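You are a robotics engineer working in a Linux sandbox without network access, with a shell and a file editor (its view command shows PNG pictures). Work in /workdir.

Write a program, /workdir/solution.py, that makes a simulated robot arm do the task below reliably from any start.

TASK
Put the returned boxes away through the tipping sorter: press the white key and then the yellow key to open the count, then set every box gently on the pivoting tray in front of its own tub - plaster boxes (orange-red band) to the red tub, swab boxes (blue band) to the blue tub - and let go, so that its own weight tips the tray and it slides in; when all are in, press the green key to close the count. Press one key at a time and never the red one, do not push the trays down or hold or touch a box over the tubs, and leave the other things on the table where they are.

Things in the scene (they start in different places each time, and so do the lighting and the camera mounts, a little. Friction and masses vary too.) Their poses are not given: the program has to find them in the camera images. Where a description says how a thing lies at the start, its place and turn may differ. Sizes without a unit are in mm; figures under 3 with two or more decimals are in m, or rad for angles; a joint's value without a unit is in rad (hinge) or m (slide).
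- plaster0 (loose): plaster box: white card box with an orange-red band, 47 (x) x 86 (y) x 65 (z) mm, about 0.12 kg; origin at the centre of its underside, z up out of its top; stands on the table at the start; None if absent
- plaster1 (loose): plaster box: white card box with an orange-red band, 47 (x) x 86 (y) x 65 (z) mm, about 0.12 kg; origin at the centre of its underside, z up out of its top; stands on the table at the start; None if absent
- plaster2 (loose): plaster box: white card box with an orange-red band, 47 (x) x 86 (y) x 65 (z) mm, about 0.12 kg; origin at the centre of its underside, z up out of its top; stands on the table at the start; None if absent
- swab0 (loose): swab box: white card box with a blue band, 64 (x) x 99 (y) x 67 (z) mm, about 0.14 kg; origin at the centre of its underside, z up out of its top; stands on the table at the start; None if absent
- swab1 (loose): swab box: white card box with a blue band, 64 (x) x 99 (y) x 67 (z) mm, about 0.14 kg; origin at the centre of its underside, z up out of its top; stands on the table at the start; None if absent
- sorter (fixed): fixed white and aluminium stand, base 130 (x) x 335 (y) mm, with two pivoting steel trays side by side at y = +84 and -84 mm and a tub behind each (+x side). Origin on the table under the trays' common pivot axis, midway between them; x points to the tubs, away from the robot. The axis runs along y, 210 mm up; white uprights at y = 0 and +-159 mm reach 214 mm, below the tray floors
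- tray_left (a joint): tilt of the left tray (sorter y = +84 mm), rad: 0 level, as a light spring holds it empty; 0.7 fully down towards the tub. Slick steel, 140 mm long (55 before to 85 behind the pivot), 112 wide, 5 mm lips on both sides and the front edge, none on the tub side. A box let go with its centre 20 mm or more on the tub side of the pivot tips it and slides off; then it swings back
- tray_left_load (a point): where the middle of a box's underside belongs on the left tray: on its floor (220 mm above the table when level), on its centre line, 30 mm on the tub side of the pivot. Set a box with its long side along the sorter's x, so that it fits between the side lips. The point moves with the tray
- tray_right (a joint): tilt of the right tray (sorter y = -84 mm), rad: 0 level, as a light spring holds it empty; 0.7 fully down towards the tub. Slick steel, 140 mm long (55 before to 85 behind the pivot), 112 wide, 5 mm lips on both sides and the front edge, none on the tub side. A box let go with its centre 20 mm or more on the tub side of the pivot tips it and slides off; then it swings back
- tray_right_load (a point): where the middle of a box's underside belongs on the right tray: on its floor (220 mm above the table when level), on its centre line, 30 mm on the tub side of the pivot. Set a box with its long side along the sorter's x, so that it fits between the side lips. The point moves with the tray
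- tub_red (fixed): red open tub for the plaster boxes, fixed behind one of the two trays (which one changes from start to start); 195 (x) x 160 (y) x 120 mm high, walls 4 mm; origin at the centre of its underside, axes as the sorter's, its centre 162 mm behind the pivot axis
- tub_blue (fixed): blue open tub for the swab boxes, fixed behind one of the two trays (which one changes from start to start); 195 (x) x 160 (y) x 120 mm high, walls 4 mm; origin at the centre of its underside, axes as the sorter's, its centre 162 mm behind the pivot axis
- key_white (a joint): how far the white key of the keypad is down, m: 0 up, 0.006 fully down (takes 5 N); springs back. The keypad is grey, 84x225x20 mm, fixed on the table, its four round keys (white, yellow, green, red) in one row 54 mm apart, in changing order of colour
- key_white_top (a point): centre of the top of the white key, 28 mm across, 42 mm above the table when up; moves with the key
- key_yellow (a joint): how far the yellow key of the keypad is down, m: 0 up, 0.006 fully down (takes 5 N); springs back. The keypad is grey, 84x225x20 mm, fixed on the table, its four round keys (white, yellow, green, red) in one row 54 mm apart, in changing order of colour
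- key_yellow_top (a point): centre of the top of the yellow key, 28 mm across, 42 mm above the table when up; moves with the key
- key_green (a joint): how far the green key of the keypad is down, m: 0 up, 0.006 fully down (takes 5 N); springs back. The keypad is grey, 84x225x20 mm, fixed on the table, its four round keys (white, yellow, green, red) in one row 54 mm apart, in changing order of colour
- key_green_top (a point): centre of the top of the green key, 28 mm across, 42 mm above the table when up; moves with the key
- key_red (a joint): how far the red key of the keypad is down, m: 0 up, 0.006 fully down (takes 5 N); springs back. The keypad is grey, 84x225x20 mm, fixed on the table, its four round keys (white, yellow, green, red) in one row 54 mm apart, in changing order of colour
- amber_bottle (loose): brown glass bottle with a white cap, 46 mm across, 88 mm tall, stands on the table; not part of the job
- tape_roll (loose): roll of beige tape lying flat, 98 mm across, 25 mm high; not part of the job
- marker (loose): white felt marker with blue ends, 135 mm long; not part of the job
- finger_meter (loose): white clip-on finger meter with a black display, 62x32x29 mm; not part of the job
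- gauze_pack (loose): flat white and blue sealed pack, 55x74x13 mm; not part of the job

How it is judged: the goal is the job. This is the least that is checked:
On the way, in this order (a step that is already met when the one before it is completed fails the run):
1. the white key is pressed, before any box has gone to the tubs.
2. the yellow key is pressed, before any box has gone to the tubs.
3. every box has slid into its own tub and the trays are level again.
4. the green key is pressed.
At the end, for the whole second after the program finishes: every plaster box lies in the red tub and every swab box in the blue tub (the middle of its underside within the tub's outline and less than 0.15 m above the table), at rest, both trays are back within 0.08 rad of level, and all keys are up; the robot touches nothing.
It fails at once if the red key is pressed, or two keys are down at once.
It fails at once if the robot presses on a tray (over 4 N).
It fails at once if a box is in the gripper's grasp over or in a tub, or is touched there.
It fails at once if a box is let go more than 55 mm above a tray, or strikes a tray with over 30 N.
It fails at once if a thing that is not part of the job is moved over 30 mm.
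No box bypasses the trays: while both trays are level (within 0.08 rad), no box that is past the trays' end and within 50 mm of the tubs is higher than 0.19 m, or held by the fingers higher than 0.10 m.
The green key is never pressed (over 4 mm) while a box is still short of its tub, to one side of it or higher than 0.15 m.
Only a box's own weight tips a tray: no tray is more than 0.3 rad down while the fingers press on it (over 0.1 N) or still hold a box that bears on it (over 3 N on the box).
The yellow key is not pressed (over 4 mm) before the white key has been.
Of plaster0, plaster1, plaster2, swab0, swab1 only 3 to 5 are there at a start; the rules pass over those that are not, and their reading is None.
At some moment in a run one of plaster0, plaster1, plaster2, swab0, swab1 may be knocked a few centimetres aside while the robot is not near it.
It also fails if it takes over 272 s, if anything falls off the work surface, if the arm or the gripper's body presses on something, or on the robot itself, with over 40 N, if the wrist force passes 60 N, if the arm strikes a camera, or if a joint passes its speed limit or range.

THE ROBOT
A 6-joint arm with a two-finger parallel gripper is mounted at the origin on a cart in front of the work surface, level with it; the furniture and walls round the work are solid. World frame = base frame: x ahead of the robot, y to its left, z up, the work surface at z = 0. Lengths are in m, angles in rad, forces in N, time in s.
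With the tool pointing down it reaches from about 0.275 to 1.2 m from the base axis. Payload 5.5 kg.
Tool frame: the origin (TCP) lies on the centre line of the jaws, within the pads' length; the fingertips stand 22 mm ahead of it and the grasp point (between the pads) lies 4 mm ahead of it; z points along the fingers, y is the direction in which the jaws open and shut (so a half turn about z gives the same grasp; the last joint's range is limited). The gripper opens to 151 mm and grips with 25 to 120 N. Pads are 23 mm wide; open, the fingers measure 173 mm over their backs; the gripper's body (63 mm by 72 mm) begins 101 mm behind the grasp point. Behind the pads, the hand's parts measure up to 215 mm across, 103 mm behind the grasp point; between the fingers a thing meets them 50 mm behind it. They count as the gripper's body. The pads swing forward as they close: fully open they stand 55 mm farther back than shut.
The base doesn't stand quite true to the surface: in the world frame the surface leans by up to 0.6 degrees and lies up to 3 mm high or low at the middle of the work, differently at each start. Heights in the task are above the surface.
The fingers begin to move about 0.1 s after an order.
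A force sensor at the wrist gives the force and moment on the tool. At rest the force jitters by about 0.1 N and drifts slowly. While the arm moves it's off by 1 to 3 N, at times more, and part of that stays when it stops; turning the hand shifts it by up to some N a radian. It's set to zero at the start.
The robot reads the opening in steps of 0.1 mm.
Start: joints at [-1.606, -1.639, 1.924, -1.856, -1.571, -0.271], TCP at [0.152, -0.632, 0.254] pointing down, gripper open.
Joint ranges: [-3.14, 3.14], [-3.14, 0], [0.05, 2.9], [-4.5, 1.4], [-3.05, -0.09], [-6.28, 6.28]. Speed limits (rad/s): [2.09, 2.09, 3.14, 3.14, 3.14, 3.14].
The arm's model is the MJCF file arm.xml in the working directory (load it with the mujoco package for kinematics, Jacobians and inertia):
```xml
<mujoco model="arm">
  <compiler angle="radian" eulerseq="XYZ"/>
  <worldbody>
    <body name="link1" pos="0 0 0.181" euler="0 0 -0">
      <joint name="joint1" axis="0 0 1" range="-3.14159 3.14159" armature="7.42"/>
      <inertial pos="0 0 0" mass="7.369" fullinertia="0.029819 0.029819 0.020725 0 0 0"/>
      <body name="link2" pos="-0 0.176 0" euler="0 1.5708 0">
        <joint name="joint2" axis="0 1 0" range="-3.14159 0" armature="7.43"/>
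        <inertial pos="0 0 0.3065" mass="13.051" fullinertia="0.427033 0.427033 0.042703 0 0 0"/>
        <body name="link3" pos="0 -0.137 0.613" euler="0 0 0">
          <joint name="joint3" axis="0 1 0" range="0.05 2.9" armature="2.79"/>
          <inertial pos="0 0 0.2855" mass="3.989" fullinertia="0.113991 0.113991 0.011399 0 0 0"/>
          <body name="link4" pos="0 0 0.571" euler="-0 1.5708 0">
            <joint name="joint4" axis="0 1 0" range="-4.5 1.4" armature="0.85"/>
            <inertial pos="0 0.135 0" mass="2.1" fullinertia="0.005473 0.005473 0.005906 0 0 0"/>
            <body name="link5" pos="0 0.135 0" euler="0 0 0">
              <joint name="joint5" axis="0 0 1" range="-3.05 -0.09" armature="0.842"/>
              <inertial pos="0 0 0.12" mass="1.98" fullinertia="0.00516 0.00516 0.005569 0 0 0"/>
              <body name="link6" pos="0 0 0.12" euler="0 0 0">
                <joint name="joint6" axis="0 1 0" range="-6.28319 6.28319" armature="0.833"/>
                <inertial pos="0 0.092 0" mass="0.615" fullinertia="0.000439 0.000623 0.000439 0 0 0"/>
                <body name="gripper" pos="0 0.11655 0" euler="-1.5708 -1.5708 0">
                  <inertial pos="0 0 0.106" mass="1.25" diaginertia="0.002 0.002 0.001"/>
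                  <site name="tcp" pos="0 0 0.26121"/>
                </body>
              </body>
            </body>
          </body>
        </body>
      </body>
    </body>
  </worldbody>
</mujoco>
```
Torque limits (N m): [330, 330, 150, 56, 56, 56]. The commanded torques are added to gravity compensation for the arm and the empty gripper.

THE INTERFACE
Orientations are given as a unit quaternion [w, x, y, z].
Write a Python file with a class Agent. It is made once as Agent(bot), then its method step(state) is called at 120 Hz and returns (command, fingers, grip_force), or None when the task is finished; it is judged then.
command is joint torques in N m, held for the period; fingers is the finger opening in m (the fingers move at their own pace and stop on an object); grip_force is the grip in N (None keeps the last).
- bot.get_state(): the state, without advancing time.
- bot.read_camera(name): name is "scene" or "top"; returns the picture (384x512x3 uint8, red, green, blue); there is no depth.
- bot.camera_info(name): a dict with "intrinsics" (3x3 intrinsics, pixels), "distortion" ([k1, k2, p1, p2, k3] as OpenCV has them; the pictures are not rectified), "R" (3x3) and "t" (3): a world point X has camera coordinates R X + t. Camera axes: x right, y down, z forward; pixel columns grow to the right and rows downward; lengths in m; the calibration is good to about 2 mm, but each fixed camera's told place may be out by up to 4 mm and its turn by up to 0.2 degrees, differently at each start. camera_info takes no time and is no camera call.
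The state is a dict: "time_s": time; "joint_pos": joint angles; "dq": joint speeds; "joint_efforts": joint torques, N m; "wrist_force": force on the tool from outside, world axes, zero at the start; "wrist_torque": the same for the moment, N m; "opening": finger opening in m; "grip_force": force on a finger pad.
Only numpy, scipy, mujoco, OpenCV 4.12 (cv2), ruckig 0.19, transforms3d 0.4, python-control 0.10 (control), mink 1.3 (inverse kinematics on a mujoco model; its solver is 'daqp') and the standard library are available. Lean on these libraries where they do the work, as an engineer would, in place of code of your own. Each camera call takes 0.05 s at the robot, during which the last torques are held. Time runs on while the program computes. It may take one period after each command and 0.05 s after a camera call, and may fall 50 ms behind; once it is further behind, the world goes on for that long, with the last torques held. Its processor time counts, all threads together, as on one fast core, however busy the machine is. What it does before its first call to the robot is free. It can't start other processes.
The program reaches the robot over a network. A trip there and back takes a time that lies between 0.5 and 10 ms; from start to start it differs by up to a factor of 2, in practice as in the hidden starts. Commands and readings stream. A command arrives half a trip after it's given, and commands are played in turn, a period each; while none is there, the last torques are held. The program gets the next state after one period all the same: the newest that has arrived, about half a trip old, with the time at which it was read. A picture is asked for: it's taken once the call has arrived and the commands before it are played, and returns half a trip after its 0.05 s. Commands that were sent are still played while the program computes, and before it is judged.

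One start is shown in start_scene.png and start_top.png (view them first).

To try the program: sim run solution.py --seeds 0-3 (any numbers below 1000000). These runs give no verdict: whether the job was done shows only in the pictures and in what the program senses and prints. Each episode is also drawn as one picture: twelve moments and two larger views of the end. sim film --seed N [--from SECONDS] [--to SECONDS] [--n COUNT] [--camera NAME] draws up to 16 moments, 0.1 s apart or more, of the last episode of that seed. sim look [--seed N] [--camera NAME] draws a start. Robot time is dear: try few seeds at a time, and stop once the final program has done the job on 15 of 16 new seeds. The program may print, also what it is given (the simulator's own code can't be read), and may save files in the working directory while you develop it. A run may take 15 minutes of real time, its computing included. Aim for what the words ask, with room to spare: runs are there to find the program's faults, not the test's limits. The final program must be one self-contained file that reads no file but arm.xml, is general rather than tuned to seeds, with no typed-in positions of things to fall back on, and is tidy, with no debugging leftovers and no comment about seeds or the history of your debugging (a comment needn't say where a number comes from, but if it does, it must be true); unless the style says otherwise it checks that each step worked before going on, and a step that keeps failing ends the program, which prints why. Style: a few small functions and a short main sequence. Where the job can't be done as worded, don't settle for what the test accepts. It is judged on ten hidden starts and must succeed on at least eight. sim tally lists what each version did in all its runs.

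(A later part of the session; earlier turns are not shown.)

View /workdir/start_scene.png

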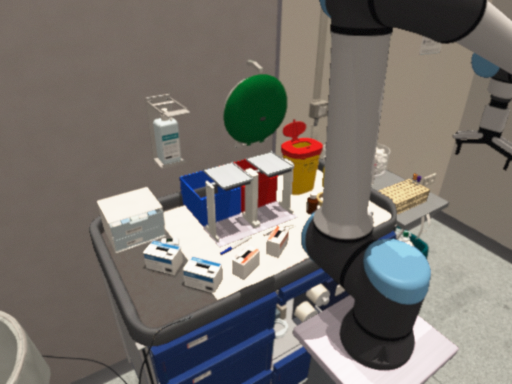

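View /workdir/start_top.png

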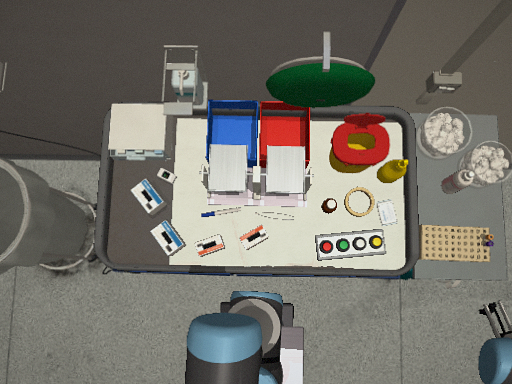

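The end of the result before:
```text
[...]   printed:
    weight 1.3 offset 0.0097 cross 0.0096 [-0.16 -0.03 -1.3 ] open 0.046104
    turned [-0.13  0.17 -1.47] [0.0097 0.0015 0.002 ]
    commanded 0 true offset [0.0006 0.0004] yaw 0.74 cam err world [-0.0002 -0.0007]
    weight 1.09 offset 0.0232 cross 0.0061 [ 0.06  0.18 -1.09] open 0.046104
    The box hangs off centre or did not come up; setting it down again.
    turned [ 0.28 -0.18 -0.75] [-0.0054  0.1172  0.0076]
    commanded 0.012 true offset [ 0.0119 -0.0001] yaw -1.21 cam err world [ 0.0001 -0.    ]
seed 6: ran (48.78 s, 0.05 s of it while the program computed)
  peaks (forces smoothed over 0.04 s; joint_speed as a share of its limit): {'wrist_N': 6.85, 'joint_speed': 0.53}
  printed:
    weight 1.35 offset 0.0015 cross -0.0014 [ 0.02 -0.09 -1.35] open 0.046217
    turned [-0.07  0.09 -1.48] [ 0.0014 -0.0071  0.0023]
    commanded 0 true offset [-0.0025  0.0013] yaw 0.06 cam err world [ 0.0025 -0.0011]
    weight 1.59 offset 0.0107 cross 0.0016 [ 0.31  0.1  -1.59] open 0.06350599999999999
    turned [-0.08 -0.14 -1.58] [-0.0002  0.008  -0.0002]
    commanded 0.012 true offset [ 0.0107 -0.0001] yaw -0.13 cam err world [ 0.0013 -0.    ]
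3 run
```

```bash
cd /workdir; cat > rep.py <<'E'
import mujoco,numpy as np,sys
from multiprocessing import Pool
def build(r,size,m0,n):
    w,l,h=size; mu=r.uniform(.4,.9); mt=r.uniform(.1,.3)
    boxes=''.join(f'<body pos="{1+i*.3} 0 0"><freejoint/><geom type="box" size="{l/2} {w/2} {h/2}" pos="0 0 {h/2}" mass="{m0*r.uniform(.75,1.25)}" friction="{mu}"/></body>' for i in range(n))
    k=r.uniform(.006,.012); I=r.uniform(1e-4,4e-4)
    return mujoco.MjModel.from_xml_string(f'''<mujoco><compiler angle="radian"/><option timestep="0.002" cone="elliptic" integrator="implicitfast"/><default><geom solref="{r.uniform(.005,.012)} 1" friction="{mu}"/></default><worldbody><geom type="plane" size="3 3 .1"/>
<body pos="0 0 .21"><joint axis="0 1 0" range="0 .7" stiffness="{k}" springref="{-r.uniform(.3,.8)}" damping="{r.uniform(.001,.004)}"/><inertial pos="0 0 0" mass=".1" diaginertia="{I} {I} {I}"/>
<geom type="box" size=".07 .056 .002" pos=".015 0 .008" priority="1" friction="{mt}"/>
<geom type="box" size=".07 .001 .0025" pos=".015 .055 .0125" priority="1" friction="{mt}"/><geom type="box" size=".07 .001 .0025" pos=".015 -.055 .0125" priority="1" friction="{mt}"/></body>
<body pos=".162 0 0"><geom type="box" size=".0975 .08 .002" pos="0 0 .002"/><geom type="box" size=".002 .08 .06" pos=".0955 0 .06"/><geom type="box" size=".002 .08 .06" pos="-.0955 0 .06"/><geom type="box" size=".0975 .002 .06" pos="0 .078 .06"/><geom type="box" size=".0975 .002 .06" pos="0 -.078 .06"/></body>{boxes}</worldbody></mujoco>''')
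def trial(a):
    seed,kind,plan=a; r=np.random.default_rng(seed)
    size,m0={'p':((.047,.086,.065),.12),'s':((.064,.099,.067),.14)}[kind]
    m=build(r,size,m0,len(plan)); d=mujoco.MjData(m); e=r.normal(0,.002,2); out=[]
    for i,(x,y) in enumerate(plan):
        yaw=r.normal(0,.01); q=d.qpos[1+7*i:8+7*i]
        q[:]=[x/1e3+e[0]+r.normal(0,.002),y/1e3+e[1],.2202,np.cos(yaw/2),0,0,np.sin(yaw/2)]; d.qvel[1+6*i:7+6*i]=0
        mujoco.mj_step(m,d,1300)
        if i==0: first=(q[0],d.xmat[3][8])
    P=d.xpos[3:]; ok=(abs(P[:,0]-.162)<.0975).all() and (abs(P[:,1])<.08).all() and (P[:,2]<.15).all() and d.qpos[0]<.08
    return ok,d.xipos[3:,2].max(),*first,d.qpos[0]>.08
if __name__=='__main__':
  with Pool(4) as p:
    for kind,plan in eval(sys.argv[1]):
        R=np.array(p.map(trial,[(s,kind,plan) for s in range(400)]),float)
        print(kind,plan,'fail %.3f jam %.3f high(com>.075) %.2f  >.11 %.2f | first: upright %.2f x %.3f'%(1-R[:,0].mean(),R[:,4].mean(),(R[:,1]>.075).mean(),(R[:,1]>.11).mean(),(R[:,3]>.9).mean(),np.median(R[:,2])))
E
time python rep.py "[('p',[(33,0)]*3),('p',[(27,0)]*3),('p',[(40,0)]*3),('p',[(33,20),(33,-20),(33,0)]),('p',[(33,20),(33,-20),(33,20)]),('p',[(33,20),(33,20),(33,-20)]),('p',[(33,20),(33,0),(33,-20)]),('s',[(33,0)]*2),('s',[(27,0)]*2),('s',[(40,0)]*2),('s',[(33,13),(33,-13)]),('s',[(40,13),(28,-13)]),('s',[(28,13),(40,-13)])]"
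```

```text
p [(33, 0), (33, 0), (33, 0)] fail 0.012 jam 0.010 high(com>.075) 0.98  >.11 0.14 | first: upright 0.00 x 0.184
p [(27, 0), (27, 0), (27, 0)] fail 0.027 jam 0.028 high(com>.075) 0.98  >.11 0.18 | first: upright 0.00 x 0.183
p [(40, 0), (40, 0), (40, 0)] fail 0.010 jam 0.010 high(com>.075) 0.98  >.11 0.15 | first: upright 0.00 x 0.183
p [(33, 20), (33, -20), (33, 0)] fail 0.017 jam 0.000 high(com>.075) 0.30  >.11 0.13 | first: upright 0.00 x 0.184
p [(33, 20), (33, -20), (33, 20)] fail 0.002 jam 0.000 high(com>.075) 0.08  >.11 0.03 | first: upright 0.00 x 0.184
p [(33, 20), (33, 20), (33, -20)] fail 0.012 jam 0.010 high(com>.075) 0.81  >.11 0.55 | first: upright 0.00 x 0.184
p [(33, 20), (33, 0), (33, -20)] fail 0.000 jam 0.000 high(com>.075) 0.98  >.11 0.79 | first: upright 0.00 x 0.184
s [(33, 0), (33, 0)] fail 0.005 jam 0.000 high(com>.075) 0.07  >.11 0.07 | first: upright 0.00 x 0.185
s [(27, 0), (27, 0)] fail 0.010 jam 0.005 high(com>.075) 0.13  >.11 0.12 | first: upright 0.00 x 0.184
s [(40, 0), (40, 0)] fail 0.012 jam 0.000 high(com>.075) 0.08  >.11 0.08 | first: upright 0.01 x 0.185
s [(33, 13), (33, -13)] fail 0.000 jam 0.000 high(com>.075) 0.08  >.11 0.07 | first: upright 0.00 x 0.185
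s [(40, 13), (28, -13)] fail 0.000 jam 0.000 high(com>.075) 0.07  >.11 0.06 | first: upright 0.00 x 0.185
s [(28, 13), (40, -13)] fail 0.005 jam 0.000 high(com>.075) 0.09  >.11 0.08 | first: upright 0.00 x 0.184

real	1m8.102s
user	4m28.211s
sys	0m0.479s
```

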